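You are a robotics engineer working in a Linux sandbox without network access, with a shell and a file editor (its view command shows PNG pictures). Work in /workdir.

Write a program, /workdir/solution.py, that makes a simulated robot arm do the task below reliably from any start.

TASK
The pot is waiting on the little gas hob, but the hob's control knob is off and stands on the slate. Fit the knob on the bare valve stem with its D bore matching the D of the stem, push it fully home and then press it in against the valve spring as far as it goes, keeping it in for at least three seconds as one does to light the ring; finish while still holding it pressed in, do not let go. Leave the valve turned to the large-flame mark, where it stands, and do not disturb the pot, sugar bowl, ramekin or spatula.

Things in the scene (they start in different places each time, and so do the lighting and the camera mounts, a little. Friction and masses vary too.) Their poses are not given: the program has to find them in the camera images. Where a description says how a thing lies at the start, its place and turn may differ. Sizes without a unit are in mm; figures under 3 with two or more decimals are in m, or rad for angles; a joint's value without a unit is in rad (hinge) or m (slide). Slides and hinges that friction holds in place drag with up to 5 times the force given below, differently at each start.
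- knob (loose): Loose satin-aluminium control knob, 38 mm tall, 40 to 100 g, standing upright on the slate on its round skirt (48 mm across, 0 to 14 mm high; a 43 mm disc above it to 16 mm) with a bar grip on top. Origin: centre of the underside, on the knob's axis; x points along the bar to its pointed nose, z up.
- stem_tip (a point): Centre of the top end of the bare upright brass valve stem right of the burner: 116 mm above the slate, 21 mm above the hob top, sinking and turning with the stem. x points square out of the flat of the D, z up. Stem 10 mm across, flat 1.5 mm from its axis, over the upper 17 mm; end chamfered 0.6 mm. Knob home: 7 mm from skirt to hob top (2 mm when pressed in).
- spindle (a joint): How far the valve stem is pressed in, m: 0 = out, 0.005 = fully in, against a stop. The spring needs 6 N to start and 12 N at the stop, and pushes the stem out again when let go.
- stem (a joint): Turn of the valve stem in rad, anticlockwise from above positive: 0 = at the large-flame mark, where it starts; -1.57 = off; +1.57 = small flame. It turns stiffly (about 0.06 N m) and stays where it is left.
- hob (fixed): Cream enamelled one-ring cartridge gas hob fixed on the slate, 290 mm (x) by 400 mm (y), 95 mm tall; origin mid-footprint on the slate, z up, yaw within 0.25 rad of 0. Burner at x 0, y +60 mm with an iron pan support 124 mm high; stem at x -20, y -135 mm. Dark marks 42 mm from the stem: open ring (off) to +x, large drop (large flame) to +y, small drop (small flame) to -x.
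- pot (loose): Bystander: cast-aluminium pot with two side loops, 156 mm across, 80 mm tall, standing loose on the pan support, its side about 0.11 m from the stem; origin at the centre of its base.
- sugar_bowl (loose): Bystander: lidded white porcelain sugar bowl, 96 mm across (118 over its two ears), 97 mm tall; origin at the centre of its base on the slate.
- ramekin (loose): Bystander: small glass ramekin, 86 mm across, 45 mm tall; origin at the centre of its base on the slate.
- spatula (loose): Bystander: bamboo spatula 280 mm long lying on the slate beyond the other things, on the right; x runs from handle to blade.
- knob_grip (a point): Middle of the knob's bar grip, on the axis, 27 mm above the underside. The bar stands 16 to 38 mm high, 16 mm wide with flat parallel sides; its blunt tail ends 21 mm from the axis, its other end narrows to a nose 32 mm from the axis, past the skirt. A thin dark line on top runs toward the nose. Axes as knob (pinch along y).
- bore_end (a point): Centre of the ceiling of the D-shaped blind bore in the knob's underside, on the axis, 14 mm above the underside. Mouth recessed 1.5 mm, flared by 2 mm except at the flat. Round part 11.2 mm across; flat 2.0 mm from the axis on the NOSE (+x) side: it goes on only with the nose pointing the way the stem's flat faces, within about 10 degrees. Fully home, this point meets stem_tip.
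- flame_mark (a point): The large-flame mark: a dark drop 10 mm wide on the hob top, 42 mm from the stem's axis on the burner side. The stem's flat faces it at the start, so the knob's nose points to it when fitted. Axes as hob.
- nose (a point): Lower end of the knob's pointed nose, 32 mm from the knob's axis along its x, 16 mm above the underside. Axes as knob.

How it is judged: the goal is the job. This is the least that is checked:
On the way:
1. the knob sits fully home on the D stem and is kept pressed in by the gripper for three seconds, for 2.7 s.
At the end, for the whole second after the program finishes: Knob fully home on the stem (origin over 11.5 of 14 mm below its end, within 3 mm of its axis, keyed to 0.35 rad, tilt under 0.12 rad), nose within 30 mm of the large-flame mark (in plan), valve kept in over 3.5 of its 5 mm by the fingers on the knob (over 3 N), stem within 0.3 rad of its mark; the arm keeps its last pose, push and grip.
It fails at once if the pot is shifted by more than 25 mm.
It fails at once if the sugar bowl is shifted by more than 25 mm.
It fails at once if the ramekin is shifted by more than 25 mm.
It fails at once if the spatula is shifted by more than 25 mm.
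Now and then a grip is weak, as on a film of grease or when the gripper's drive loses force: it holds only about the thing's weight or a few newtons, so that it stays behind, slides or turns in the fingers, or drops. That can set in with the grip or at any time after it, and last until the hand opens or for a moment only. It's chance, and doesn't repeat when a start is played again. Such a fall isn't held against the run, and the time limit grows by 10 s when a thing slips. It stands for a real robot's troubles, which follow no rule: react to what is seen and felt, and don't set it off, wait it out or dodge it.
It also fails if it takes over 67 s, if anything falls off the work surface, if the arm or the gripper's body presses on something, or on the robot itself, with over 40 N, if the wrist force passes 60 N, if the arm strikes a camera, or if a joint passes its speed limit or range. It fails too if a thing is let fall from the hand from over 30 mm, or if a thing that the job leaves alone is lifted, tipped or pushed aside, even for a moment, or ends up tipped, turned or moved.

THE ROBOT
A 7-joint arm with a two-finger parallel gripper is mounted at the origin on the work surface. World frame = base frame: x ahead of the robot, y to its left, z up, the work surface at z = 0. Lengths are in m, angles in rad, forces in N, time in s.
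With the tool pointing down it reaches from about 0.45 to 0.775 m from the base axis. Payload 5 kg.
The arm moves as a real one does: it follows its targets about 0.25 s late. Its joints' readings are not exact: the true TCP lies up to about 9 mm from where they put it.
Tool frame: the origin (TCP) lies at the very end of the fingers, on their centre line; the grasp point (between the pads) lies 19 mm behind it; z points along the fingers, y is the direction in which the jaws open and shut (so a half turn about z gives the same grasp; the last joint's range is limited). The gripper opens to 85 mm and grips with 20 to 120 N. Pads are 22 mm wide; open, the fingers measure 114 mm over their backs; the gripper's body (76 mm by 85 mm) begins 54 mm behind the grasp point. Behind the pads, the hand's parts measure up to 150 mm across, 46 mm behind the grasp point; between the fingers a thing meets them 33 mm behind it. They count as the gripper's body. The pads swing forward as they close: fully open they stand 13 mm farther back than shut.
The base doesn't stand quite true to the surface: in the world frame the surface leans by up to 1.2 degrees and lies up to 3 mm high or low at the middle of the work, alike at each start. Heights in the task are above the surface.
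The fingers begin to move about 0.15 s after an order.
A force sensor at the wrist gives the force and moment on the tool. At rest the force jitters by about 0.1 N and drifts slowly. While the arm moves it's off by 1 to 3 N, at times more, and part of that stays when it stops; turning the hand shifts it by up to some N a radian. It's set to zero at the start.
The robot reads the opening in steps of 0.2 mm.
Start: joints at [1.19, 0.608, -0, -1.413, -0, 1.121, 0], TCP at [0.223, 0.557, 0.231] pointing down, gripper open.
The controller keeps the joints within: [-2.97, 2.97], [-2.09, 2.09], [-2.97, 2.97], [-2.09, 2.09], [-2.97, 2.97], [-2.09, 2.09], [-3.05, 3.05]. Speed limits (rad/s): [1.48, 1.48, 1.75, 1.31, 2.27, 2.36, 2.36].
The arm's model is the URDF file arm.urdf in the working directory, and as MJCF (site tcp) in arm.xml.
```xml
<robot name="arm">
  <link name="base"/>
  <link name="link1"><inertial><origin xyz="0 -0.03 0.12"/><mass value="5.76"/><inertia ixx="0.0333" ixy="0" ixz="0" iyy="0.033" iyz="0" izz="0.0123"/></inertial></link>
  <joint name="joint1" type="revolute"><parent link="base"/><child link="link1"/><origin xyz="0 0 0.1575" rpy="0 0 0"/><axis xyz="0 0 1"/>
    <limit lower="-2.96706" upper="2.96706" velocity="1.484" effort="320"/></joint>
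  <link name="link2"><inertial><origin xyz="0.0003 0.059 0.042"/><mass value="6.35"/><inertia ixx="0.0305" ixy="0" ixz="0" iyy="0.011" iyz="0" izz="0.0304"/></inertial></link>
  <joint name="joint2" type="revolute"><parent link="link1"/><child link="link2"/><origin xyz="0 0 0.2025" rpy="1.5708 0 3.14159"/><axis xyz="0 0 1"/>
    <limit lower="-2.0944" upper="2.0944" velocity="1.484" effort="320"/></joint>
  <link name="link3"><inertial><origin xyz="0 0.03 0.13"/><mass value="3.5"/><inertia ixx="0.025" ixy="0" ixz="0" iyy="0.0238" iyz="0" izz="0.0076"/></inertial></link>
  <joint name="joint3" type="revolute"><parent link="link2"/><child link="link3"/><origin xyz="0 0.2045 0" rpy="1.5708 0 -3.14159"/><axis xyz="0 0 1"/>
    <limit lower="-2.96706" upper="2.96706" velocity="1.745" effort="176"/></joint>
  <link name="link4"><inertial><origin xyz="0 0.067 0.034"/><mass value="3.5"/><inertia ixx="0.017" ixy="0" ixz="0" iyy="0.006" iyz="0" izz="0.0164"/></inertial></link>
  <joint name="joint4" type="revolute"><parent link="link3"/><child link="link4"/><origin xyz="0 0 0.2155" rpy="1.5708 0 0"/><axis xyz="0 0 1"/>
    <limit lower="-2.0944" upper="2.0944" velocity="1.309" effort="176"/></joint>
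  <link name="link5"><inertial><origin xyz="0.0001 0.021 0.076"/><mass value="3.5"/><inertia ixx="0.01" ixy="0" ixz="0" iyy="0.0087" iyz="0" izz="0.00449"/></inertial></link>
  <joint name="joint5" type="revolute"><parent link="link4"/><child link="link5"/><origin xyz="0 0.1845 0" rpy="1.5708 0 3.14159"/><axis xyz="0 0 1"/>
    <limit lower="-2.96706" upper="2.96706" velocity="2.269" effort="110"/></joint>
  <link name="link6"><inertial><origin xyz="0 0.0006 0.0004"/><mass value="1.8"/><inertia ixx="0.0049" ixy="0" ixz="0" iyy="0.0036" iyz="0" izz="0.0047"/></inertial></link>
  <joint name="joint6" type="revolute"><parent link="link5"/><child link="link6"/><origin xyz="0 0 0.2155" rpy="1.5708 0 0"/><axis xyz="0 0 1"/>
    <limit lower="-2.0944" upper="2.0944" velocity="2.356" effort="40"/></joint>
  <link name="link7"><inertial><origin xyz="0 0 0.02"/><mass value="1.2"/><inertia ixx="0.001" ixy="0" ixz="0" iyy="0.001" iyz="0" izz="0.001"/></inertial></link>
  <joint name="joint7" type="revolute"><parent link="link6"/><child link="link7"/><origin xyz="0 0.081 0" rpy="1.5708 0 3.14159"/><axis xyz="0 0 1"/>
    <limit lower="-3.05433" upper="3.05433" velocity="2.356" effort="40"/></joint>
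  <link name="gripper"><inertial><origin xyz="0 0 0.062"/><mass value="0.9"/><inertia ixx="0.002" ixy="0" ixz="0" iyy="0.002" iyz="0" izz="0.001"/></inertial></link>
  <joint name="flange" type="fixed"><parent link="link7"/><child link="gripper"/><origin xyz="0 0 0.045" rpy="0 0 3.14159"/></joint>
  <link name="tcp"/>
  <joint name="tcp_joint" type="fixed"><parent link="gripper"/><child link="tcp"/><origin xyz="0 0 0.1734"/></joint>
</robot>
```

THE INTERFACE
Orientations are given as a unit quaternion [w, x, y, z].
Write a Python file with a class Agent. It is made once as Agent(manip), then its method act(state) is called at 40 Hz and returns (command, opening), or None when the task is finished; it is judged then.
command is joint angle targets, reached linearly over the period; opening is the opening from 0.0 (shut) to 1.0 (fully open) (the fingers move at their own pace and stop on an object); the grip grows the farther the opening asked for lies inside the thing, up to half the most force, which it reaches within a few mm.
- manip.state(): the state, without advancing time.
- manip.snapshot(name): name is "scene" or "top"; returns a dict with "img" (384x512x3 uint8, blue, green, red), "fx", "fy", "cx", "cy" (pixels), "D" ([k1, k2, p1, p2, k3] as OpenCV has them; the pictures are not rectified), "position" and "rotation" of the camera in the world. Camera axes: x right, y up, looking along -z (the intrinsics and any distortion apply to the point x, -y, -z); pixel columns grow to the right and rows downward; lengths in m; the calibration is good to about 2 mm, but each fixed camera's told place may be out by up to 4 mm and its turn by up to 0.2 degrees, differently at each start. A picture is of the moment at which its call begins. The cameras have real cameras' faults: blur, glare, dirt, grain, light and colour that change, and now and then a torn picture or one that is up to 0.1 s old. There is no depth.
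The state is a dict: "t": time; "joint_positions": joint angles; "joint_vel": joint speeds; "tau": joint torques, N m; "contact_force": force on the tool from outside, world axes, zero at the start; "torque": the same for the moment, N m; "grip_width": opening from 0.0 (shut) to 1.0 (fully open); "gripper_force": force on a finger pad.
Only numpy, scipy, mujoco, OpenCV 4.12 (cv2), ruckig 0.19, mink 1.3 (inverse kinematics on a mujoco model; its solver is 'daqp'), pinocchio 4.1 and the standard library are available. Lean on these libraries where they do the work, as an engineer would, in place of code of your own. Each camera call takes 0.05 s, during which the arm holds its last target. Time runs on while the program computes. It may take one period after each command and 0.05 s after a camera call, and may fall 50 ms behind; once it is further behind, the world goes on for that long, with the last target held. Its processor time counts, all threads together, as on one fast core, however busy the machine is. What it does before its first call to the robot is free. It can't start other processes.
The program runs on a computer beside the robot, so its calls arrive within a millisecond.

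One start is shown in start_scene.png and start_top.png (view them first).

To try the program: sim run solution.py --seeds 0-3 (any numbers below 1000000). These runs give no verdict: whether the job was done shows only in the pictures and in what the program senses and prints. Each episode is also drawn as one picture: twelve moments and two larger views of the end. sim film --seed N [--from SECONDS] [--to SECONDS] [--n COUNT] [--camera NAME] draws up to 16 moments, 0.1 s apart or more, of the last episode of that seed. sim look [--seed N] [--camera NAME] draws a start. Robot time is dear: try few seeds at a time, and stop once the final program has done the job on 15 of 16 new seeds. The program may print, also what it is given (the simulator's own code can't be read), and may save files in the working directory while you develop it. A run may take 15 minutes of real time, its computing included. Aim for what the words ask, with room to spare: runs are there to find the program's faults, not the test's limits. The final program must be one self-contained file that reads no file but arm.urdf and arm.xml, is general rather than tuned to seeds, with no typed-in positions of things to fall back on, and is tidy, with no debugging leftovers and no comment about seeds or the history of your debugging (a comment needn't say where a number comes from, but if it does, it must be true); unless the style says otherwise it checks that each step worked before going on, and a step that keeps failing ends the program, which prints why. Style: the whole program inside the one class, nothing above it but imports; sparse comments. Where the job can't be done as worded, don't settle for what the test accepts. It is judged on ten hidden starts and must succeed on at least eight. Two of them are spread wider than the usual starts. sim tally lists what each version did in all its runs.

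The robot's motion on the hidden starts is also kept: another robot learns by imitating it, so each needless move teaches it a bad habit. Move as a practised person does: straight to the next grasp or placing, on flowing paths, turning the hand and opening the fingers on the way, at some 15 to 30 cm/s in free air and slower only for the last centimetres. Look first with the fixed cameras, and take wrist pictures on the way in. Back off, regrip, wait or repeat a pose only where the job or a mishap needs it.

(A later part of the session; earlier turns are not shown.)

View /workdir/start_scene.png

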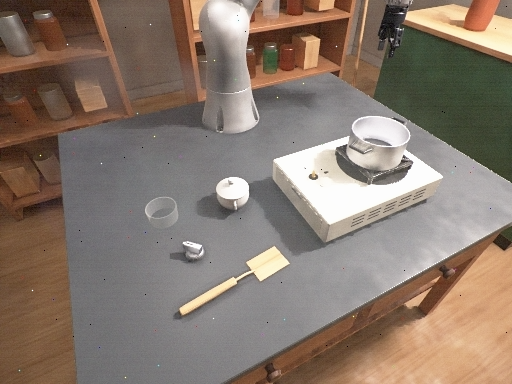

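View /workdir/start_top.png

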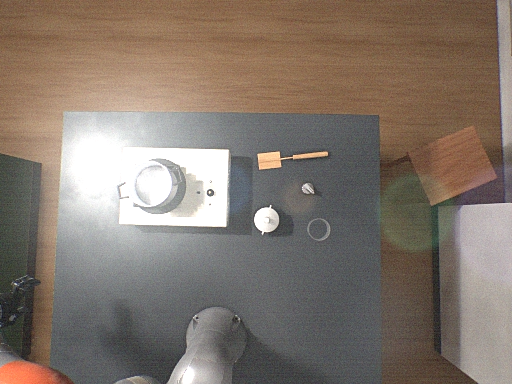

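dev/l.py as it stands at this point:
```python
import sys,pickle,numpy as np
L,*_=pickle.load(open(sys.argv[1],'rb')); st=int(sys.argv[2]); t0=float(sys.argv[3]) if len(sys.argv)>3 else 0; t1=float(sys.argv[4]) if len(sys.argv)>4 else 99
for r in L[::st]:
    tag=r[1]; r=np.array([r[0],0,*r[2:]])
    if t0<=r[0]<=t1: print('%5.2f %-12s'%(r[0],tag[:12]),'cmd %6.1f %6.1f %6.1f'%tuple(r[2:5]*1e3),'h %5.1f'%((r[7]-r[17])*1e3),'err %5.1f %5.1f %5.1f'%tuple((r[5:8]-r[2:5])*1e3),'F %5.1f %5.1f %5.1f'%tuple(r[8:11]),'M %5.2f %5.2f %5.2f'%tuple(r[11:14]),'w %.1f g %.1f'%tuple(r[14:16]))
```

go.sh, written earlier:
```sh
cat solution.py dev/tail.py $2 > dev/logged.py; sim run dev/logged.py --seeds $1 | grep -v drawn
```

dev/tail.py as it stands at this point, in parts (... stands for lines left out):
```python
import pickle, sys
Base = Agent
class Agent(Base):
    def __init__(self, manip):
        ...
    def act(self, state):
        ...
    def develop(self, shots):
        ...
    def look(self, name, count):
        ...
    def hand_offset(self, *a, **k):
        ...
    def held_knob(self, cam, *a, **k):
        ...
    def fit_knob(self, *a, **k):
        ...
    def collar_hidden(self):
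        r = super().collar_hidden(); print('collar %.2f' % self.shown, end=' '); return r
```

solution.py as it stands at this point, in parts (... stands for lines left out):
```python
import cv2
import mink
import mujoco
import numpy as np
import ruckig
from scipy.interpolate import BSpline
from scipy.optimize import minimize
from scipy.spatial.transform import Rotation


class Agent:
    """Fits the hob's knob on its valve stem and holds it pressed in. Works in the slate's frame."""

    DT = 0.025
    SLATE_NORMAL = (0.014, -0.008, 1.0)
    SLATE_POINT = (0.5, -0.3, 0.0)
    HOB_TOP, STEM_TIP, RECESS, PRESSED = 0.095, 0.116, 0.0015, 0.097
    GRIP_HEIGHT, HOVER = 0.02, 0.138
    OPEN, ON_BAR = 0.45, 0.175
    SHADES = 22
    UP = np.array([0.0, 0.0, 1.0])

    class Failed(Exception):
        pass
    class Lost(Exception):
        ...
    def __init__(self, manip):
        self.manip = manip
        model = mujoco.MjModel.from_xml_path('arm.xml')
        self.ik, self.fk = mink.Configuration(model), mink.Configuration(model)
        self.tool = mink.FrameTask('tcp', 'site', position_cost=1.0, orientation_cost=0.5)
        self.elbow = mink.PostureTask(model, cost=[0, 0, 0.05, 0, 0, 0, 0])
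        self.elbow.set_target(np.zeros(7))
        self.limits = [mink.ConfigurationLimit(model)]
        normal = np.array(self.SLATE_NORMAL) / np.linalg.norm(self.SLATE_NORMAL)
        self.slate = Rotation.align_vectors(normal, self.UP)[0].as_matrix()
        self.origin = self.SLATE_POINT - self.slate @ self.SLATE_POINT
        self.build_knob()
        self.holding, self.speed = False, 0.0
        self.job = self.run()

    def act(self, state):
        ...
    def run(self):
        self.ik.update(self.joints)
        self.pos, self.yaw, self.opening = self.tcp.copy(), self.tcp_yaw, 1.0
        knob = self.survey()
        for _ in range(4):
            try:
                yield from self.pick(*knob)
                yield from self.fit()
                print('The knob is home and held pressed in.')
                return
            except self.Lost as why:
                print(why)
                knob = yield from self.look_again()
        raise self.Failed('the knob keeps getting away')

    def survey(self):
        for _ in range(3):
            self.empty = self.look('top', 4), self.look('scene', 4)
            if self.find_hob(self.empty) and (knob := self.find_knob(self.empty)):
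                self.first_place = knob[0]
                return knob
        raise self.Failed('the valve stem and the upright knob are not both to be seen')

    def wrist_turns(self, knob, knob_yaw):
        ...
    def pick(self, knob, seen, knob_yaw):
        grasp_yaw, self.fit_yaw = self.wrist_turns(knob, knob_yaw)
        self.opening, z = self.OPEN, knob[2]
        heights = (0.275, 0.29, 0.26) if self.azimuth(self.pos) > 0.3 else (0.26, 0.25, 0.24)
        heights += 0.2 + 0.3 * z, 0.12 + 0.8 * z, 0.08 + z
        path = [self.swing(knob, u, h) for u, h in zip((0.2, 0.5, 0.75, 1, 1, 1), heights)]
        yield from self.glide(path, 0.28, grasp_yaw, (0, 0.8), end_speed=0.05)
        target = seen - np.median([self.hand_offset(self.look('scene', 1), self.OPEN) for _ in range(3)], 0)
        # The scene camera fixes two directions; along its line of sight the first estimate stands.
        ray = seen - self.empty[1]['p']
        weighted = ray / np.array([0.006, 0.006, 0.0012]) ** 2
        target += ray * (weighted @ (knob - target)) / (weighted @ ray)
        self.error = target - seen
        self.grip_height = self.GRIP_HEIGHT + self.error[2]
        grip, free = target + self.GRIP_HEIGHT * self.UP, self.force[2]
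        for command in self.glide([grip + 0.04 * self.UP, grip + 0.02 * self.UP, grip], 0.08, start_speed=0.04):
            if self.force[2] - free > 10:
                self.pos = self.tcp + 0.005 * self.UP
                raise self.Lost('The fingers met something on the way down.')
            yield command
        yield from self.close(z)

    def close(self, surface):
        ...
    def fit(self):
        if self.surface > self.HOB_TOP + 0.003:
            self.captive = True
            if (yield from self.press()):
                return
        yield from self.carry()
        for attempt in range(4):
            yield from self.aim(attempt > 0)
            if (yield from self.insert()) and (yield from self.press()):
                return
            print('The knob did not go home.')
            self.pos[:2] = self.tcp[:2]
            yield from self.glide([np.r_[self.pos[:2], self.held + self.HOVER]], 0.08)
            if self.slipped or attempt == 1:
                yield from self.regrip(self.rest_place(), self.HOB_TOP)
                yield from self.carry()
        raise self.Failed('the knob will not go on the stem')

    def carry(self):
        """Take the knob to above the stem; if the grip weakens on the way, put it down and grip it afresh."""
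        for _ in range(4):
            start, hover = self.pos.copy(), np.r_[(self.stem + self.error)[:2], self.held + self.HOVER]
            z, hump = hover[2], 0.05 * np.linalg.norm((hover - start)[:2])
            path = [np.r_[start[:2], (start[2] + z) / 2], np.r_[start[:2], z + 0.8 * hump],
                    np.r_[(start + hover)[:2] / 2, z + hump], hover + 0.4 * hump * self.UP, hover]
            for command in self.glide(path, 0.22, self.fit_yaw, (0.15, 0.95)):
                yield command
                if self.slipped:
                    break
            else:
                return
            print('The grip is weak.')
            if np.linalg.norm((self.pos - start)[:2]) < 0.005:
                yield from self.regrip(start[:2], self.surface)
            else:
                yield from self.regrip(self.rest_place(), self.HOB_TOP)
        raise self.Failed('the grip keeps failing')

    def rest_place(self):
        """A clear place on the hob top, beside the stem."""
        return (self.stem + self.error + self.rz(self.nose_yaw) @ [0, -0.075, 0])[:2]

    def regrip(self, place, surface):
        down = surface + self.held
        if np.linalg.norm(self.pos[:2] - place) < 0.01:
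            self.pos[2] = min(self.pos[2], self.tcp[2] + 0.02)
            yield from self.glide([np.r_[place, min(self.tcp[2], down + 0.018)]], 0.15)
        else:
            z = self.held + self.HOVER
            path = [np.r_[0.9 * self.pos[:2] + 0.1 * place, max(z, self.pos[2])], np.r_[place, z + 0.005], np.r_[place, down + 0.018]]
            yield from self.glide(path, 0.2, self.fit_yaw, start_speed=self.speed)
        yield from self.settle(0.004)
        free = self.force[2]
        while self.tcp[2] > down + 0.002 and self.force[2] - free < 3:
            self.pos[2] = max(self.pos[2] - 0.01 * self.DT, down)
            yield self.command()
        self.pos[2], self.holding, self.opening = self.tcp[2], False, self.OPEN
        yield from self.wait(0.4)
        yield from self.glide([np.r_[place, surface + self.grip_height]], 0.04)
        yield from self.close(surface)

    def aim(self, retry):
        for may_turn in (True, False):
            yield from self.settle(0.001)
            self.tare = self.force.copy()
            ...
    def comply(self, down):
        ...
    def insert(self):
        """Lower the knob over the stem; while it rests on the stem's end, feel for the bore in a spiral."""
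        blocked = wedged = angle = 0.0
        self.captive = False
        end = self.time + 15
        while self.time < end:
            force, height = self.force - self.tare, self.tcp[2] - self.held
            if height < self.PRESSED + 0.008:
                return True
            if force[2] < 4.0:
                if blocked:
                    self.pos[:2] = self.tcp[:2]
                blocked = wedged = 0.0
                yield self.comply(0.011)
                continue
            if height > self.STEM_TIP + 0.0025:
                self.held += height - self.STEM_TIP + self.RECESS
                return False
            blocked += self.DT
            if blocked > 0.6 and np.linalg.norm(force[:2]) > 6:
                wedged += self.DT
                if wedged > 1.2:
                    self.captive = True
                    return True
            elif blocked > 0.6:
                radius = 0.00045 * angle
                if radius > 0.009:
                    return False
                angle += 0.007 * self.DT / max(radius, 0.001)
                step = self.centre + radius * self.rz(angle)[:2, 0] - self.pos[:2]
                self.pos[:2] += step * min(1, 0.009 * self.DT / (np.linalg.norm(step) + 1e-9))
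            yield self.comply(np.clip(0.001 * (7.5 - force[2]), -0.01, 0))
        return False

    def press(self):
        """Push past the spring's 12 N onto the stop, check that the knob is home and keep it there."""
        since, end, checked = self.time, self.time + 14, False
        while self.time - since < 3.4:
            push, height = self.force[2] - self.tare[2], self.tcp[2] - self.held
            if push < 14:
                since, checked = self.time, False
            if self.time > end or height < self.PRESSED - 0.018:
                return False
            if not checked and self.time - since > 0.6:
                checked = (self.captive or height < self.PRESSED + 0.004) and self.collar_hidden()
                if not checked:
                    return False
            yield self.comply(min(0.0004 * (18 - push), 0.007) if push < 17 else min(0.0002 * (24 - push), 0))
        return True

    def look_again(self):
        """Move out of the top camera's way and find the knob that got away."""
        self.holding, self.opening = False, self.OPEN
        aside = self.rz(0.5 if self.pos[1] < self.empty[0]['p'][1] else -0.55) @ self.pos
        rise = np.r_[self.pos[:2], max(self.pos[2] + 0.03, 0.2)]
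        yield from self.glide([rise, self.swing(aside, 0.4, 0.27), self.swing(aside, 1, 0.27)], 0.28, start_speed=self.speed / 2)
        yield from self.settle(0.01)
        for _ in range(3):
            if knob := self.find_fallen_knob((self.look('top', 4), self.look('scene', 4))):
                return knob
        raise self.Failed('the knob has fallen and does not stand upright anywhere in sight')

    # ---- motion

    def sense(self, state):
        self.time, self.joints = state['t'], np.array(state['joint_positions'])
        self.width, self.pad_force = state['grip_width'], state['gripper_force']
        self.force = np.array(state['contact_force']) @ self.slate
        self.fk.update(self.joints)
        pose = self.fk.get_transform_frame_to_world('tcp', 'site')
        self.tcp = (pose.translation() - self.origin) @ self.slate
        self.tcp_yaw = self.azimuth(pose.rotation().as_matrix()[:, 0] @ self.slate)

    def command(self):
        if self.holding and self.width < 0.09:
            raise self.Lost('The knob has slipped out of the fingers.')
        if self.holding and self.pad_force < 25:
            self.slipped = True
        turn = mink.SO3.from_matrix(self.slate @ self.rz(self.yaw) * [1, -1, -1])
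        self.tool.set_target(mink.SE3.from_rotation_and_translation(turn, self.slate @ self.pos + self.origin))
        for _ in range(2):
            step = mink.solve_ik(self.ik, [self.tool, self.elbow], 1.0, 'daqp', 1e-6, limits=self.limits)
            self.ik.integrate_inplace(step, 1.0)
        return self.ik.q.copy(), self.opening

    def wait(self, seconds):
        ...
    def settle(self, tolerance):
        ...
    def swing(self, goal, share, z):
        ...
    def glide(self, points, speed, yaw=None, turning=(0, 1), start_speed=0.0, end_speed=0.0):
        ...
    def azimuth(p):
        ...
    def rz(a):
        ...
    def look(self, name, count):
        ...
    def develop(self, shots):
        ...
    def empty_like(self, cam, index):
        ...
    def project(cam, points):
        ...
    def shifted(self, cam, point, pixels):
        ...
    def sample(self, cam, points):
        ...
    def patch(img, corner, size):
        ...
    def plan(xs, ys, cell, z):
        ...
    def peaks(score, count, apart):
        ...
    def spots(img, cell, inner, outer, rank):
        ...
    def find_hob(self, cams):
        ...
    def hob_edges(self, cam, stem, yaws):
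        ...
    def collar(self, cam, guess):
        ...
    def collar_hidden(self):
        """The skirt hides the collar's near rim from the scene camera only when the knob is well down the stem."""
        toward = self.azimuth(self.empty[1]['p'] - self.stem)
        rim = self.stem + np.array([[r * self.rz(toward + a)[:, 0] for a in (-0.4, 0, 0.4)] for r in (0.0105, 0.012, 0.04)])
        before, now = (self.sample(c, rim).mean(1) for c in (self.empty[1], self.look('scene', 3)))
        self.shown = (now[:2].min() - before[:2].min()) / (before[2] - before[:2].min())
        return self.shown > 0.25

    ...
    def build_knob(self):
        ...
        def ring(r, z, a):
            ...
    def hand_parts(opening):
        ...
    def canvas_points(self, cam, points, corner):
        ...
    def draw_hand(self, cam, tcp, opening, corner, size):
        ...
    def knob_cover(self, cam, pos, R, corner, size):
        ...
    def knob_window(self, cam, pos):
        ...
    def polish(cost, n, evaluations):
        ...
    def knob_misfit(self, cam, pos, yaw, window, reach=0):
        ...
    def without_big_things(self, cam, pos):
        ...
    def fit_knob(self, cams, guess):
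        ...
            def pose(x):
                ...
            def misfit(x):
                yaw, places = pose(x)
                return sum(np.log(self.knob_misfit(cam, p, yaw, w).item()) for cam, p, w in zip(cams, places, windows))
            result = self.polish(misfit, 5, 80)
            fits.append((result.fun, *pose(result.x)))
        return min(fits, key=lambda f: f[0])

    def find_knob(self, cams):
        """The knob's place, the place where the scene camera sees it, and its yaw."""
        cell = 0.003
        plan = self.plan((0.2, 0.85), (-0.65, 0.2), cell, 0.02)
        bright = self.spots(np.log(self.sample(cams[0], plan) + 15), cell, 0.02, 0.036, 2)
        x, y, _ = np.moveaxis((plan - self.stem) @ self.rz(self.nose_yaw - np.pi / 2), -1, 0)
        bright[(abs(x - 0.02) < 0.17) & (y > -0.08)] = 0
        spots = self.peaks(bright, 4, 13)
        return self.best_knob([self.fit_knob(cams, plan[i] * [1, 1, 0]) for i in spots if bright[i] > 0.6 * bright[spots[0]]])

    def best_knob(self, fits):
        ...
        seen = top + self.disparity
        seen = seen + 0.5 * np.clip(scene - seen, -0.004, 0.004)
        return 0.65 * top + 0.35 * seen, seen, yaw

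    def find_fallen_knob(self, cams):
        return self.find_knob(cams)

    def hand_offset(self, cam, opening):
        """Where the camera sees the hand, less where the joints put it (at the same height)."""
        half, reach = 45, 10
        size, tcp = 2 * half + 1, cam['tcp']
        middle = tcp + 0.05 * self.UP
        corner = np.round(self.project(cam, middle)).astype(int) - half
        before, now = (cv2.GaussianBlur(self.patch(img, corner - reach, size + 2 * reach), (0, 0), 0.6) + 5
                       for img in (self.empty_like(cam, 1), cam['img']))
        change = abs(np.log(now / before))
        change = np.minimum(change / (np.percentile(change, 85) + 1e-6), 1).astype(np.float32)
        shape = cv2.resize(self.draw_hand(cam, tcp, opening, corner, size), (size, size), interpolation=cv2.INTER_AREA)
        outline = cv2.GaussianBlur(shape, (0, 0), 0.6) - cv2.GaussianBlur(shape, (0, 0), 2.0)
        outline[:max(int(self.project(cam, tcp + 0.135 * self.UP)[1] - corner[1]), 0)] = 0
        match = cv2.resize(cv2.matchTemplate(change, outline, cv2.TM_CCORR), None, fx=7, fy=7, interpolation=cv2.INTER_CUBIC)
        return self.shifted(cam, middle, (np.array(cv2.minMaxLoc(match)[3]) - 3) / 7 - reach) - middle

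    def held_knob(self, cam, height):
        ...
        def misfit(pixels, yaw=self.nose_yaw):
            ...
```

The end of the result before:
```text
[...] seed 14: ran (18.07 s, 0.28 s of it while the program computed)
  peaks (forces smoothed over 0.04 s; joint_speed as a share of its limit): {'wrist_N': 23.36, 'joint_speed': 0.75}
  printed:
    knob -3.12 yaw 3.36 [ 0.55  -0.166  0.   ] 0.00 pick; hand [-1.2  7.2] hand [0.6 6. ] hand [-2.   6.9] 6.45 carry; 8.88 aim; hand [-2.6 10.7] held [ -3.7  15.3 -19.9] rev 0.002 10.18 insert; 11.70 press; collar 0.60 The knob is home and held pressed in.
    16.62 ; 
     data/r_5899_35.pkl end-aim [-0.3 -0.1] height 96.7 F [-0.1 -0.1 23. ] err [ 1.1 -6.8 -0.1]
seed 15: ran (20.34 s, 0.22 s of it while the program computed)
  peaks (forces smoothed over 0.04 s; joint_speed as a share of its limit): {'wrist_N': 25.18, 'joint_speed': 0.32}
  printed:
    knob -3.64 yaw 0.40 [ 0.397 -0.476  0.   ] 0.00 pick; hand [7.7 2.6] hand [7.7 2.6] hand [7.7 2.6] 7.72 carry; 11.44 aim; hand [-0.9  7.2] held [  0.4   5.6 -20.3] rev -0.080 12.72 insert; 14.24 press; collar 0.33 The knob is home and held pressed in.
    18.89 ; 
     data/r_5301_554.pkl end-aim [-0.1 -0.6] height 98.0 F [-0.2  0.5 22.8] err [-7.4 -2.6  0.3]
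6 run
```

```bash
cd /workdir; python - <<'E'
s=open('solution.py').read()
s=s.replace("checked = (self.captive or height < self.PRESSED + 0.004) and self.collar_hidden()","checked = (height < self.PRESSED + 0.003 and not self.captive) or self.collar_hidden()").replace("self.shown > 0.25","self.shown > 0.2")
open('solution.py','w').write(s)
E
cat > dev/drop.py <<'E'
    drop_t = None
    def command(self):
        q, o = super().command()
        if self.holding and self.drop_t is None:
            mode = MODES[round(self.stem[0] * 100)]  if round(self.stem[0] * 100) in MODES else 0
            d = np.linalg.norm((self.tcp - self.stem - self.error)[:2])
            if (mode > 0 and d < mode) or (mode == 0 and 'aim/settle' in self.tag) or (mode < 0 and self.tag.endswith('aim') and self.tcp[2] - self.held < -mode):
                self.drop_t = self.time; print('DROP', mode)
        if self.drop_t is not None and self.time < self.drop_t + 0.45:
            o = 0.195
        return q, o
MODES = {55: 0.25, 49: 0.06, 52: 0, 59: -0.128, 53: 0.15}
E
mv data/r_*.pkl data/old/; bash dev/go.sh 10-15 dev/drop.py;  ls -t pics | head -6
```

```text
seed 10: ran (27.05 s, 0.4 s of it while the program computed)
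  peaks (forces smoothed over 0.04 s; joint_speed as a share of its limit): {'wrist_N': 24.58, 'joint_speed': 0.32}
  printed:
    knob -4.87 yaw 1.64 [ 0.456 -0.413  0.   ] 0.00 pick; hand [4.6 6.5] hand [4.5 6.3] hand [5.1 6.5] 7.42 carry; DROP 0.25
    The grip is weak.
    9.53 regrip; The knob has slipped out of the fingers.
    10.00 look_again; knob -3.61 yaw 1.63 [ 0.547 -0.168  0.   ] 11.82 pick; hand [2.8 9.4] hand [3.2 9.3] hand [3.3 9.3] 16.00 carry; 17.95 aim; hand [ 0.8 11.6] held [  0.9  10.4 -20. ] rev -0.095 19.15 insert; 20.68 press; The knob is home and held pressed in.
    25.60 ; 
     data/r_5540_-52.pkl end-aim [-1.2  0.2] height 96.7 F [-0.3  0.  22.9] err [-3.3 -9.3 -0. ]
seed 11: stopped at 21.61 s: joint 4 passed its speed limit (21.61 s, 0.98 s of it while the program computed)
  peaks (forces smoothed over 0.04 s; joint_speed as a share of its limit): {'wrist_N': 46.33, 'joint_speed': 1.17}
  printed:
    knob -2.67 yaw 1.32 [ 0.713 -0.376  0.   ] knob -1.70 yaw 4.55 [ 0.736 -0.291  0.   ] knob -3.83 yaw 4.53 [ 0.488 -0.341  0.   ] 0.00 pick; hand [1.8 2.6] hand [2.3 2.5] hand [2.3 2.5] 7.50 carry; DROP 0.06
    The grip is weak.
    11.40 regrip; The knob has slipped out of the fingers.
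    11.88 look_again; knob -2.69 yaw 1.30 [ 0.714 -0.377  0.   ] knob -1.76 yaw 4.50 [ 0.737 -0.29   0.   ] 13.72 pick; hand [-0.3  2.8] hand [-0.6  2.9] hand [-0.6  2.9] The fingers missed the bar.
    18.68 look_again; 
seed 12: stopped at 24.91 s: joint 4 passed its speed limit (24.91 s, 1.53 s of it while the program computed)
  peaks (forces smoothed over 0.04 s; joint_speed as a share of its limit): {'wrist_N': 27.29, 'joint_speed': 1.1}
  printed:
    knob -4.63 yaw 4.30 [ 0.441 -0.286  0.   ] 0.00 pick; hand [8.4 3.5] hand [8.9 3.4] hand [8.2 3.2] 6.88 carry; 11.32 aim; DROP 0
    hand [3.7 5.1] held [ 23.7  -3.  -20.2] rev -0.035 The knob has slipped out of the fingers.
    12.05 look_again; knob -2.58 yaw 1.91 [ 0.769 -0.311  0.   ] knob -1.70 yaw 1.83 [ 0.738 -0.268  0.   ] knob -2.68 yaw 5.88 [ 0.511 -0.2    0.   ] knob -2.15 yaw 1.91 [ 0.745 -0.234  0.   ] 13.93 pick; hand [8.9 4.1] hand [8.9 4.2] hand [8.9 4.2] The fingers missed the bar.
    19.65 look_again; knob -2.76 yaw 1.89 [ 0.769 -0.311  0.   ] knob -2.03 yaw 1.89 [ 0.743 -0.222  0.   ] knob -1.75 yaw 1.86 [ 0.735 -0.258  0.   ] 22.00 pick; 
seed 13: ran (25.85 s, 0.42 s of it while the program computed)
  peaks (forces smoothed over 0.04 s; joint_speed as a share of its limit): {'wrist_N': 25.04, 'joint_speed': 0.77}
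  printed:
    knob -4.36 yaw 2.79 [ 0.598 -0.206  0.   ] 0.00 pick; hand [1.3 6.8] hand [1.3 6.8] hand [1.6 6.3] 6.68 carry; DROP 0.25
    The grip is weak.
    8.06 regrip; The knob has slipped out of the fingers.
    8.53 look_again; knob -4.65 yaw 2.72 [ 0.569 -0.143  0.   ] 10.41 pick; hand [1.5 6.4] hand [1.5 6.4] hand [1.  6.7] 14.55 carry; 16.68 aim; hand [-1.9  7.6] held [ -3.7   8.1 -20. ] rev -0.063 17.93 insert; 19.52 press; The knob is home and held pressed in.
    24.40 ; 
     data/r_5523_549.pkl end-aim [-1.6  0.1] height 96.8 F [ 0.3  0.1 22.6] err [-1.5 -6.4  0. ]
seed 14: ran (21.87 s, 0.23 s of it while the program computed)
  peaks (forces smoothed over 0.04 s; joint_speed as a share of its limit): {'wrist_N': 18.25, 'joint_speed': 0.75}
  printed:
    knob -3.12 yaw 3.36 [ 0.55  -0.166  0.   ] 0.00 pick; hand [-1.2  7.2] hand [0.6 6. ] hand [-2.   6.9] 6.45 carry; The grip is weak.
    6.65 regrip; 8.12 carry; 10.55 aim; hand [-2.8 10.3] held [ -3.5  15.6 -19.9] rev 0.004 DROP -0.128
    11.80 insert; 15.93 press; collar 0.54 The knob is home and held pressed in.
    20.43 ; 
     data/r_5899_35.pkl end-aim [ 0.4 -0.8] height 110.6 F [-0.5 -1.  17.6] err [ 1.1 -6.8 -0.1]
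seed 15: ran (16.52 s, 0.75 s of it while the program computed)
  peaks (forces smoothed over 0.04 s; joint_speed as a share of its limit): {'wrist_N': 9.28, 'joint_speed': 0.42}
  printed:
    knob -3.64 yaw 0.40 [ 0.397 -0.476  0.   ] 0.00 pick; hand [7.7 2.6] hand [7.7 2.6] hand [7.7 2.6] 7.72 carry; DROP 0.15
    The grip is weak.
    10.90 regrip; The knob has slipped out of the fingers.
    11.38 look_again; knob -1.88 yaw 4.18 [ 0.501 -0.057  0.   ] knob -1.87 yaw 4.18 [ 0.501 -0.057  0.   ] knob -1.88 yaw 4.21 [ 0.5   -0.056  0.   ] Stopped: the knob has fallen and does not stand upright anywhere in sight
    13.35 ; 
6 run
film_49_15.png
film_49_14.png
film_49_13.png
film_49_12.png
film_49_11.png
film_49_10.png
```

```bash
cd /workdir; python - <<'E'
import cv2,numpy as np
T=[cv2.imread(f'pics/film_49_{n}.png')[675:] for n in (11,12,14,15)]
cv2.imwrite('dev/v.png',np.vstack(T))
E
python dev/l.py data/r_5899_35.pkl 8 11 18
```

View /workdir/dev/v.png

```text
11.18 fit/aim      cmd  591.4   -4.8  156.0 h 138.0 err  -0.4   1.4   1.8 F   0.1   0.6  -0.2 M -0.01  0.01 -0.00 w 14.4 g 59.7
11.38 fit/aim      cmd  592.4   -8.4  150.1 h 136.4 err  -1.1   3.8   6.1 F   0.2   0.3  -0.1 M  0.02 -0.01  0.02 w 14.4 g 59.7
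11.57 fit/aim      cmd  593.1  -10.7  143.6 h 131.7 err  -0.9   3.4   8.0 F   0.6   0.3  -0.1 M -0.02 -0.01 -0.02 w 14.4 g 59.7
11.78 fit/aim      cmd  593.2  -11.3  138.9 h 125.6 err  -0.4   1.4   6.6 F   0.2  -0.4  -0.6 M -0.01 -0.01  0.00 w 14.4 g 59.7
11.97 fit/insert   cmd  593.2  -11.3  136.7 h 120.6 err  -0.1   0.3   3.8 F   0.3   0.2  -0.5 M  0.00 -0.01  0.01 w 16.7 g 0.0
12.18 fit/insert   cmd  593.2  -11.3  134.5 h 117.7 err  -0.0   0.1   3.1 F   0.0   0.4  -0.0 M -0.00  0.00  0.02 w 16.7 g 0.0
12.38 fit/insert   cmd  593.2  -11.3  132.8 h 115.4 err   0.0  -0.0   2.4 F  -0.9  -0.1   5.4 M -0.10  0.17  0.01 w 13.3 g 59.9
12.57 fit/insert   cmd  593.2  -11.3  132.8 h 113.8 err   0.1  -0.0   0.8 F  -1.0  -0.3   7.1 M -0.10  0.26  0.01 w 13.3 g 59.9
12.78 fit/insert   cmd  593.2  -11.3  133.0 h 113.4 err   0.2  -0.0   0.2 F  -0.9  -0.2   7.9 M -0.09  0.28  0.02 w 13.3 g 59.9
12.97 fit/insert   cmd  593.3  -11.2  133.2 h 113.4 err  -0.0  -0.1   0.1 F  -1.1   0.0   7.9 M -0.08  0.28  0.01 w 13.3 g 59.9
13.18 fit/insert   cmd  592.9  -10.5  133.4 h 113.5 err   0.4  -0.7   0.0 F  -1.8  -0.1   7.7 M -0.12  0.36  0.02 w 13.3 g 59.9
13.38 fit/insert   cmd  591.8  -11.3  133.5 h 113.7 err   1.4   0.4   0.1 F   0.4  -1.3   7.3 M -0.44 -0.17  0.00 w 13.3 g 59.8
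13.57 fit/insert   cmd  592.1  -12.7  133.6 h 114.0 err   0.5   1.4   0.2 F   1.9   0.0   7.2 M -0.06 -0.50 -0.02 w 13.3 g 59.8
13.78 fit/insert   cmd  593.3  -13.4  133.7 h 114.0 err  -0.8   1.3   0.3 F   0.2   2.8   6.8 M  0.60 -0.10  0.01 w 13.3 g 59.9
13.97 fit/insert   cmd  594.6  -13.1  133.7 h 114.0 err  -1.6   0.4   0.2 F  -2.5   4.5   6.9 M  1.02  0.57  0.01 w 13.3 g 59.9
14.18 fit/insert   cmd  595.6  -12.2  133.7 h 114.0 err  -1.5  -0.5   0.2 F  -3.3   4.8   6.9 M  1.10  0.86  0.02 w 13.3 g 59.9
14.38 fit/insert   cmd  595.2  -11.8  133.7 h 113.8 err  -0.5  -0.4   0.0 F  -7.5   2.3   6.9 M  0.46  1.87  0.06 w 13.3 g 60.0
14.57 fit/insert   cmd  594.6  -11.7  133.7 h 113.9 err   0.2  -0.2   0.0 F  -7.0   0.6   6.6 M  0.11  1.70  0.05 w 13.3 g 60.0
14.78 fit/insert   cmd  595.2  -11.6  133.8 h 114.0 err  -0.7  -0.2   0.1 F  -4.9   0.7   6.7 M  0.10  1.20  0.04 w 13.3 g 60.0
14.97 fit/insert   cmd  595.3  -11.0  133.8 h 113.9 err  -0.7  -0.6   0.1 F  -7.2  -0.7   7.0 M -0.21  1.75  0.07 w 13.3 g 60.0
15.18 fit/insert   cmd  594.7  -11.2  133.8 h 113.9 err   0.0  -0.1  -0.0 F  -7.4  -2.2   7.2 M -0.53  1.86  0.08 w 13.3 g 60.0
15.38 fit/insert   cmd  594.3  -11.3  133.8 h 114.0 err   0.2  -0.1   0.1 F  -5.1  -1.9   7.0 M -0.41  1.29  0.03 w 13.3 g 59.9
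15.57 fit/insert   cmd  595.0  -10.1  133.9 h 114.1 err  -0.7  -1.2   0.1 F  -4.4  -1.8   7.1 M -0.42  1.11  0.05 w 13.3 g 59.9
15.78 fit/insert   cmd  594.6  -10.0  133.9 h 114.0 err  -0.2  -0.8   0.0 F  -6.5  -5.1   7.0 M -1.18  1.58  0.06 w 13.3 g 59.9
15.97 fit/press    cmd  594.1  -10.5  133.6 h 114.1 err   0.3  -0.1   0.4 F  -5.6  -4.9   6.9 M -1.24  1.32  0.06 w 13.3 g 59.9
16.18 fit/press    cmd  593.7  -10.9  132.8 h 113.9 err   0.4   0.1   1.0 F  -3.4  -3.9   7.3 M -0.96  0.80  0.05 w 13.3 g 59.9
16.38 fit/press    cmd  593.5  -11.2  132.0 h 113.4 err   0.4   0.2   1.2 F  -1.7  -2.4   7.7 M -0.56  0.46  0.03 w 13.3 g 59.9
16.57 fit/press    cmd  593.4  -11.3  131.3 h 112.6 err   0.3   0.1   1.3 F  -1.1  -1.1   8.3 M -0.29  0.26  0.01 w 13.3 g 60.1
16.77 fit/press    cmd  593.4  -11.4  130.6 h 111.9 err   0.3   0.0   1.2 F  -0.6  -0.5   9.7 M -0.16  0.19  0.01 w 13.3 g 60.2
16.98 fit/press    cmd  593.4  -11.4  130.0 h 111.3 err   0.3  -0.1   1.1 F  -0.9  -0.8  11.8 M -0.22  0.21  0.01 w 13.3 g 60.4
17.18 fit/press    cmd  593.3  -11.5  129.8 h 110.9 err   0.4  -0.1   1.0 F  -1.4  -2.4  16.2 M -0.49  0.38  0.02 w 13.3 g 61.0
17.38 fit/press    cmd  593.2  -11.8  129.8 h 110.7 err   0.5   0.0   0.8 F  -1.6  -2.4  17.9 M -0.51  0.35  0.03 w 13.3 g 61.3
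17.57 fit/press    cmd  593.1  -11.9  129.8 h 110.6 err   0.6   0.0   0.7 F  -0.7  -1.7  17.5 M -0.29  0.20  0.02 w 13.3 g 61.2
17.93 fit/press    cmd  593.1  -12.0  129.8 h 110.6 err   0.5  -0.0   0.7 F  -0.5  -0.6  16.7 M -0.07  0.05  0.02 w 13.3 g 61.1
```

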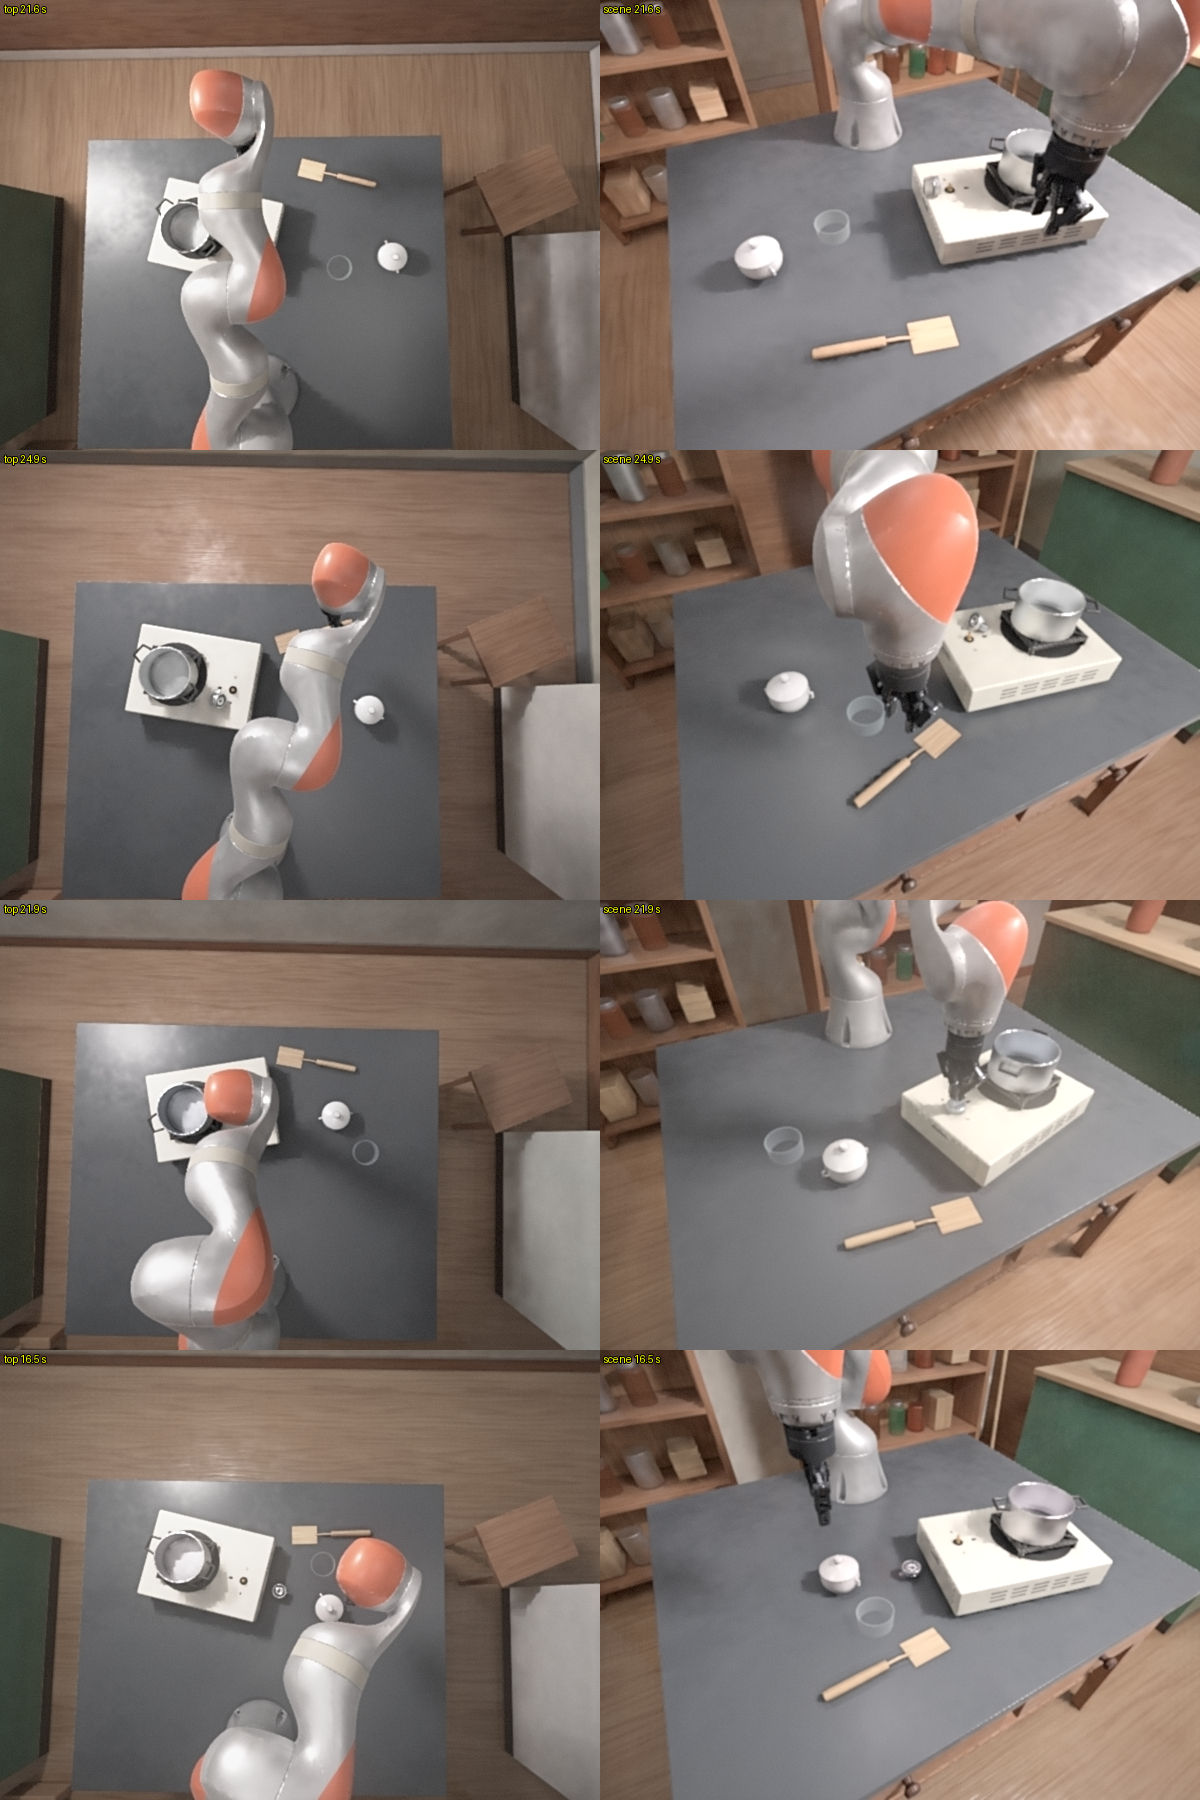

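```bash
cd /workdir; python - <<'E'
s=open('solution.py').read()
def rep(a,b):
    global s
    assert s.count(a)==1,(s.count(a),a)
    s=s.replace(a,b)
def block(a,b,new):
    global s
    i=s.index(a); j=s.index(b,i); s=s[:i]+new+s[j:]
rep("HOB_TOP, STEM_TIP, RECESS, PRESSED = 0.095, 0.116, 0.0015, 0.097","HOB_TOP, STEM_TIP, RECESS = 0.095, 0.116, 0.0015\n    HOVER, HOME, PRESSED = 0.138, 0.102, 0.097  # heights of the knob's underside")
rep("GRIP_HEIGHT, HOVER = 0.02, 0.138","GRIP_HEIGHT = 0.02")
rep("""    SLATE_NORMAL = (0.014, -0.008, 1.0)
    SLATE_POINT = (0.5, -0.3, 0.0)
""","""    JOINT_SPEEDS = (1.48, 1.48, 1.75, 1.31, 2.27, 2.36, 2.36)
    SLATE_NORMAL, SLATE_POINT = (0.014, -0.008, 1.0), (0.5, -0.3, 0.0)  # calibration of the base's lean
""")
rep("self.limits = [mink.ConfigurationLimit(model)]","""speeds = {f'joint{i + 1}': 0.85 * v for i, v in enumerate(self.JOINT_SPEEDS)}
        self.limits = [mink.ConfigurationLimit(model), mink.VelocityLimit(model, speeds)]""")
rep("""            step = mink.solve_ik(self.ik, [self.tool, self.elbow], 1.0, 'daqp', 1e-6, limits=self.limits)
            self.ik.integrate_inplace(step, 1.0)""","""            rates = mink.solve_ik(self.ik, [self.tool, self.elbow], self.DT / 2, 'daqp', 1e-6, limits=self.limits)
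            self.ik.integrate_inplace(rates, self.DT / 2)""")
block("        for _ in range(4):\n            try:","    def survey","""        for _ in range(4):
            try:
                yield from self.regrip(self.HOME) if knob is None else self.pick(*knob)
                yield from self.fit()
                print('The knob is home and held pressed in.')
                return
            except self.Lost as why:
                print(why)
                knob = yield from self.look_again()
        raise self.Failed('the knob keeps getting away')

""")
rep("""        heights = (0.275, 0.29, 0.26) if self.azimuth(self.pos) > 0.3 else (0.26, 0.25, 0.24)
        heights += 0.2 + 0.3 * z, 0.12 + 0.8 * z, 0.08 + z
""","""        heights = 0.275, 0.285, 0.26, 0.2 + 0.4 * z, 0.12 + 0.8 * z, 0.08 + z
""")
rep("""        if self.surface > self.HOB_TOP + 0.003:
            self.captive = True
            if (yield from self.press()):
                return
        yield from self.carry()
""","""        if self.surface == self.HOME and (yield from self.press()):
            return
        yield from self.carry()
""")
rep("""                yield from self.regrip(self.rest_place(), self.HOB_TOP)
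                yield from self.carry()""","""                yield from self.rest_on_hob()
                yield from self.carry()""")
block("            if np.linalg.norm((self.pos - start)[:2]) < 0.005:","    def aim",'''            if np.linalg.norm((self.pos - start)[:2]) < 0.005:
                self.pos[2] = min(self.pos[2], self.tcp[2] + 0.02)
                yield from self.glide([np.r_[start[:2], min(self.tcp[2], start[2] + 0.018)]], 0.15)
                yield from self.set_down(self.surface)
            else:
                yield from self.rest_on_hob()
        raise self.Failed('the grip keeps failing')

    def rest_on_hob(self):
        place = (self.stem + self.error - 0.075 * self.rz(self.nose_yaw)[:, 1])[:2]
        z = self.held + self.HOVER
        path = [np.r_[0.9 * self.pos[:2] + 0.1 * place, max(z, self.pos[2]) + 0.01], np.r_[place, z + 0.01],
                np.r_[place, self.held + self.HOB_TOP + 0.018]]
        yield from self.glide(path, 0.2, self.fit_yaw, start_speed=self.speed)
        yield from self.set_down(self.HOB_TOP)

    def set_down(self, surface):
        """Feel for the surface, since the knob may have slid in the fingers, and grip it afresh there."""
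        yield from self.settle(0.004)
        free, down = self.force[2], surface + self.held
        while self.tcp[2] > down + 0.002 and self.force[2] - free < 3:
            self.pos[2] = max(self.pos[2] - 0.01 * self.DT, down)
            yield self.command()
        self.pos[2] = self.tcp[2]
        yield from self.regrip(surface)

    def regrip(self, surface):
        self.holding, self.opening = False, self.OPEN
        yield from self.wait(0.35)
        yield from self.lower([np.r_[self.pos[:2], surface + self.GRIP_HEIGHT + self.error[2]]], 0.04)
        yield from self.close(surface)

''')
block("        self.grip_height =","    def close",'''        yield from self.lower([target + (self.GRIP_HEIGHT + h) * self.UP for h in (0.04, 0.02, 0)], 0.08, start_speed=0.04)
        yield from self.close(z)

    def lower(self, points, speed, start_speed=0.0):
        free = self.force[2]
        for command in self.glide(points, speed, start_speed=start_speed):
            if self.force[2] - free > 10:
                self.pos = self.tcp + 0.005 * self.UP
                raise self.Lost('The fingers met something on the way down.')
            yield command

''')
rep("        self.captive = False\n","")
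rep("""                    self.captive = True
                    return True
""","""                    # Held sideways all round: the stem may be in the bore of a knob that slid down the fingers.
                    if not self.collar_hidden():
                        return False
                    self.pos[:2] = self.tcp[:2]
                    yield from self.regrip(self.HOME)
                    return True
""")
rep("""                checked = (height < self.PRESSED + 0.003 and not self.captive) or self.collar_hidden()
""","""                checked = (height < self.PRESSED + 0.003 and self.surface != self.HOME) or self.collar_hidden()
""")
block("    def look_again","    # ---- motion",'''    def look_again(self):
        """Find the knob that got away, moving out of the top camera's way; None if it fell home on the stem."""
        fell, self.holding, self.opening = self.holding, False, self.OPEN
        if fell and np.linalg.norm((self.pos - self.stem - self.error)[:2]) < 0.025:
            self.pos = self.tcp + 0.003 * self.UP
            yield from self.wait(0.4)
            if self.collar_hidden():
                return None
        side = 1 if self.pos[1] < self.empty[0]['p'][1] else -1
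        for aside in [self.rz(turn) @ self.pos for turn in (0.55 * side, -0.55 * side)]:
            rise = np.r_[self.pos[:2], max(self.pos[2] + 0.02, 0.24)]
            yield from self.glide([rise, self.swing(aside, 0.4, 0.28), self.swing(aside, 1, 0.28)], 0.28, start_speed=self.speed / 2)
            yield from self.settle(0.01)
            if knob := self.find_fallen_knob((self.look('top', 4), self.look('scene', 4))):
                return knob
        raise self.Failed('the knob has fallen and does not stand upright within sight and reach')

''')
rep("""        self.shown = (now[:2].min() - before[:2].min()) / (before[2] - before[:2].min())
        return self.shown > 0.2
""","""        return now[:2].min() - before[:2].min() > 0.2 * (before[2] - before[:2].min())
""")
block("    def find_knob","    def hand_offset",'''    def on_hob(self, points, margin):
        x, y, _ = np.moveaxis((points - self.stem) @ self.rz(self.nose_yaw - np.pi / 2), -1, 0)
        return (abs(x - 0.02) < 0.145 + margin) & (abs(y - 0.135) < 0.2 + margin)

    def find_knob(self, cams, surface=0.0, allowed=None, limit=-2.6):
        """The knob's place, the place where the scene camera sees it, and its yaw; None if nothing fits."""
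        cell = 0.003
        plan = self.plan((0.15, 0.8), (-0.65, 0.3), cell, surface + 0.02)
        bright = self.spots(np.log(self.sample(cams[0], plan) + 15), cell, 0.02, 0.036, 2)
        bright *= abs(np.hypot(plan[..., 0], plan[..., 1]) - 0.6) < 0.18
        bright *= self.on_hob(plan, -0.01) if surface else ~self.on_hob(plan, 0.015)
        if allowed:
            bright *= allowed(plan)
        spots = self.peaks(bright, 4, 13)
        fits = [self.fit_knob(cams, np.r_[plan[i][:2], surface]) for i in spots if bright[i] > 0.6 * bright[spots[0]]]
        misfit, yaw, (top, scene) = min(fits, key=lambda f: f[0], default=(0, 0, (0, 0)))
        if misfit > limit:
            return None
        seen = top + self.disparity
        seen += 0.5 * np.clip(scene - seen, -0.004, 0.004)
        return 0.65 * top + 0.35 * seen, seen, yaw

    def find_fallen_knob(self, cams):
        """Look only where the knob first stood or the picture has changed; on the white hob it shows as a darkening."""
        before = [self.empty_like(cam, i) for i, cam in enumerate(cams)]
        gain = dict(cams[0], img=cv2.GaussianBlur(np.log((cams[0]['img'] + 15) / (before[0] + 15)), (0, 0), 2))

        def changed(plan):
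            return (self.sample(gain, plan) > 0.15) | (np.linalg.norm((plan - self.first_place)[..., :2], axis=-1) < 0.04)
        darkened = [dict(cam, img=np.maximum(img - cam['img'], 0) + 20) for cam, img in zip(cams, before)]
        return self.find_knob(cams, 0.0, changed, -2.9) or self.find_knob(darkened, self.HOB_TOP)

''')
open('solution.py','w').write(s)
t=open('dev/tail.py').read()
t=t.replace("print('collar %.2f' % self.shown, end=' ')","print('collar', r, end=' ')")
open('dev/tail.py','w').write(t)
E
cat > dev/drop.py <<'E'
    drop_t = fake_t = None
    def mode(self):
        return MODES.get(round(self.stem[0] * 100)) if hasattr(self, 'stem') else None
    def sense(self, state):
        super().sense(state)
        if self.mode() in ('weak', 'hobdrop') and self.holding and self.fake_t is None and np.linalg.norm((self.tcp - self.stem)[:2]) < 0.25 and self.tcp[2] > 0.14:
            self.fake_t = self.time; print('FAKE WEAK')
        if self.fake_t and self.time < self.fake_t + 0.2: self.pad_force = 5
    def command(self):
        q, o = super().command()
        m = self.mode()
        if self.holding and self.drop_t is None:
            if (m == 'hobdrop' and 'rest_on_hob' in self.tag and self.tcp[2] - self.held < 0.133 and self.fake_t) or (m == 'stem' and self.tag.endswith('aim') and self.tcp[2] - self.held < 0.129):
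                self.drop_t = self.time; print('DROP', m)
        if self.drop_t is not None and self.time < self.drop_t + 0.35:
            o = 0.195
        return q, o
    def survey(self):
        k = super().survey()
        return (k[0], k[1], k[2] + np.pi) if self.mode() == 'flip' else k
    def held_knob(self, cam, h):
        k, r = super().held_knob(cam, h)
        return (k + [0.003, -0.005, 0], r) if self.mode() == 'miss' else (k, r)
MODES = {55: 'hobdrop', 49: 'weak', 52: 'flip', 59: 'stem', 53: 'miss'}
E
bash dev/go.sh 10-15 dev/drop.py
```

```text
seed 10: ran (20.2 s, 0.95 s of it while the program computed)
  peaks (forces smoothed over 0.04 s; joint_speed as a share of its limit): {'wrist_N': 55.26, 'joint_speed': 0.32}
  printed:
    knob -4.93 yaw 1.65 [ 0.456 -0.413  0.   ] 0.00 pick; hand [4.6 6.5] hand [5.  6.2] hand [5.  6.2] 5.73 lower; 6.88 pick; 7.43 carry; FAKE WEAK
    The grip is weak.
    9.38 rest_on_hob; DROP hobdrop
    10.78 set_down; 11.18 regrip; 11.53 lower; The fingers met something on the way down.
    11.86 look_again; knob -2.61 yaw 5.74 [ 0.538 -0.424  0.   ] knob -2.03 yaw 3.86 [ 0.628 -0.039  0.095] knob -2.26 yaw 4.64 [ 0.621 -0.034  0.095] knob -1.02 yaw 3.71 [0.556 0.188 0.095] Stopped: the knob has fallen and does not stand upright within sight and reach
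    17.99 ; 
seed 11: ran (24.41 s, 0.23 s of it while the program computed)
  peaks (forces smoothed over 0.04 s; joint_speed as a share of its limit): {'wrist_N': 26.92, 'joint_speed': 0.56}
  printed:
    knob -3.82 yaw 4.50 [ 0.489 -0.342  0.   ] 0.00 pick; hand [1.8 2.6] hand [1.6 2.3] hand [1.6 2.3] 5.43 lower; 6.56 pick; 7.13 carry; FAKE WEAK
    The grip is weak.
    9.48 rest_on_hob; 11.11 set_down; 13.08 regrip; 13.43 lower; 13.71 regrip; 14.13 carry; 15.28 aim; hand [-1.5  4.4] 16.53 insert; 18.06 press; The knob is home and held pressed in.
    22.96 ; 
     data/r_4920_222.pkl end-aim [-0.3 -0.1] height 96.6 F [ 0.3  0.3 21.5] err [-1.6 -2.3  0. ]
seed 12: ran (28.17 s, 0.23 s of it while the program computed)
  peaks (forces smoothed over 0.04 s; joint_speed as a share of its limit): {'wrist_N': 29.53, 'joint_speed': 0.42}
  printed:
    knob -4.62 yaw 4.31 [ 0.441 -0.286  0.   ] 0.00 pick; hand [8.4 3.5] hand [8.2 3.2] hand [8.9 3.4] 5.17 lower; 6.33 pick; 6.88 carry; 9.75 aim; hand [3.7 5.1] 10.97 insert; collar True 19.48 regrip; 19.98 lower; 20.40 regrip; 20.82 press; collar True The knob is home and held pressed in.
    26.73 ; 
     data/r_5171_632.pkl end-aim [-1.4 -4.1] height 92.4 F [ 0.4 -0.  20.9] err [-8.2 -3.4  0.2]
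seed 13: ran (20.25 s, 0.95 s of it while the program computed)
  peaks (forces smoothed over 0.04 s; joint_speed as a share of its limit): {'wrist_N': 59.93, 'joint_speed': 0.6}
  printed:
    knob -4.46 yaw 2.77 [ 0.598 -0.206  0.   ] 0.00 pick; hand [1.3 6.8] hand [1.3 6.8] hand [1.6 6.4] 4.97 lower; 6.12 pick; 6.67 carry; The grip is weak.
    7.22 set_down; 7.25 regrip; 7.60 lower; 7.88 regrip; 8.30 carry; FAKE WEAK
    The grip is weak.
    9.53 rest_on_hob; DROP hobdrop
    10.85 set_down; 11.22 regrip; 11.57 lower; The fingers met something on the way down.
    11.90 look_again; knob -2.18 yaw 2.69 [ 0.48  -0.512  0.   ] knob -2.32 yaw 5.83 [ 0.648 -0.335  0.   ] knob -1.87 yaw 1.03 [0.622 0.029 0.095] knob -2.38 yaw 1.54 [0.615 0.037 0.095] Stopped: the knob has fallen and does not stand upright within sight and reach
    18.18 ; 
seed 14: ran (24.07 s, 0.22 s of it while the program computed)
  peaks (forces smoothed over 0.04 s; joint_speed as a share of its limit): {'wrist_N': 26.19, 'joint_speed': 0.75}
  printed:
    knob -3.07 yaw 3.36 [ 0.549 -0.166  0.   ] 0.00 pick; hand [-0.1  7.1] hand [-1.2  7.3] hand [-2.9  7.4] 4.74 lower; 5.89 pick; 6.44 carry; 8.87 aim; hand [-3.1 11. ] DROP stem
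    10.12 insert; collar True 14.17 regrip; 14.67 lower; 15.27 regrip; 15.74 press; collar True collar True The knob is home and held pressed in.
    22.62 ; 
     data/r_5899_35.pkl end-aim [-0.9  0.3] height 92.1 F [-0.3  0.1 23.1] err [ 1.1 -7.2 -0.1]
seed 15: ran (25.6 s, 0.23 s of it while the program computed)
  peaks (forces smoothed over 0.04 s; joint_speed as a share of its limit): {'wrist_N': 25.3, 'joint_speed': 0.32}
  printed:
    knob -3.63 yaw 0.41 [ 0.397 -0.476  0.   ] 0.00 pick; hand [7.7 2.6] hand [7.7 2.6] hand [7.7 2.6] 6.03 lower; 7.17 pick; 7.72 carry; 11.45 aim; hand [-2.4  8.8] 12.70 insert; 19.48 press; The knob is home and held pressed in.
    24.15 ; 
     data/r_5301_554.pkl end-aim [ 2.8 -6. ] height 98.0 F [ 0.1 -0.2 22.7] err [-7.4 -2.6  0.3]
6 run
```

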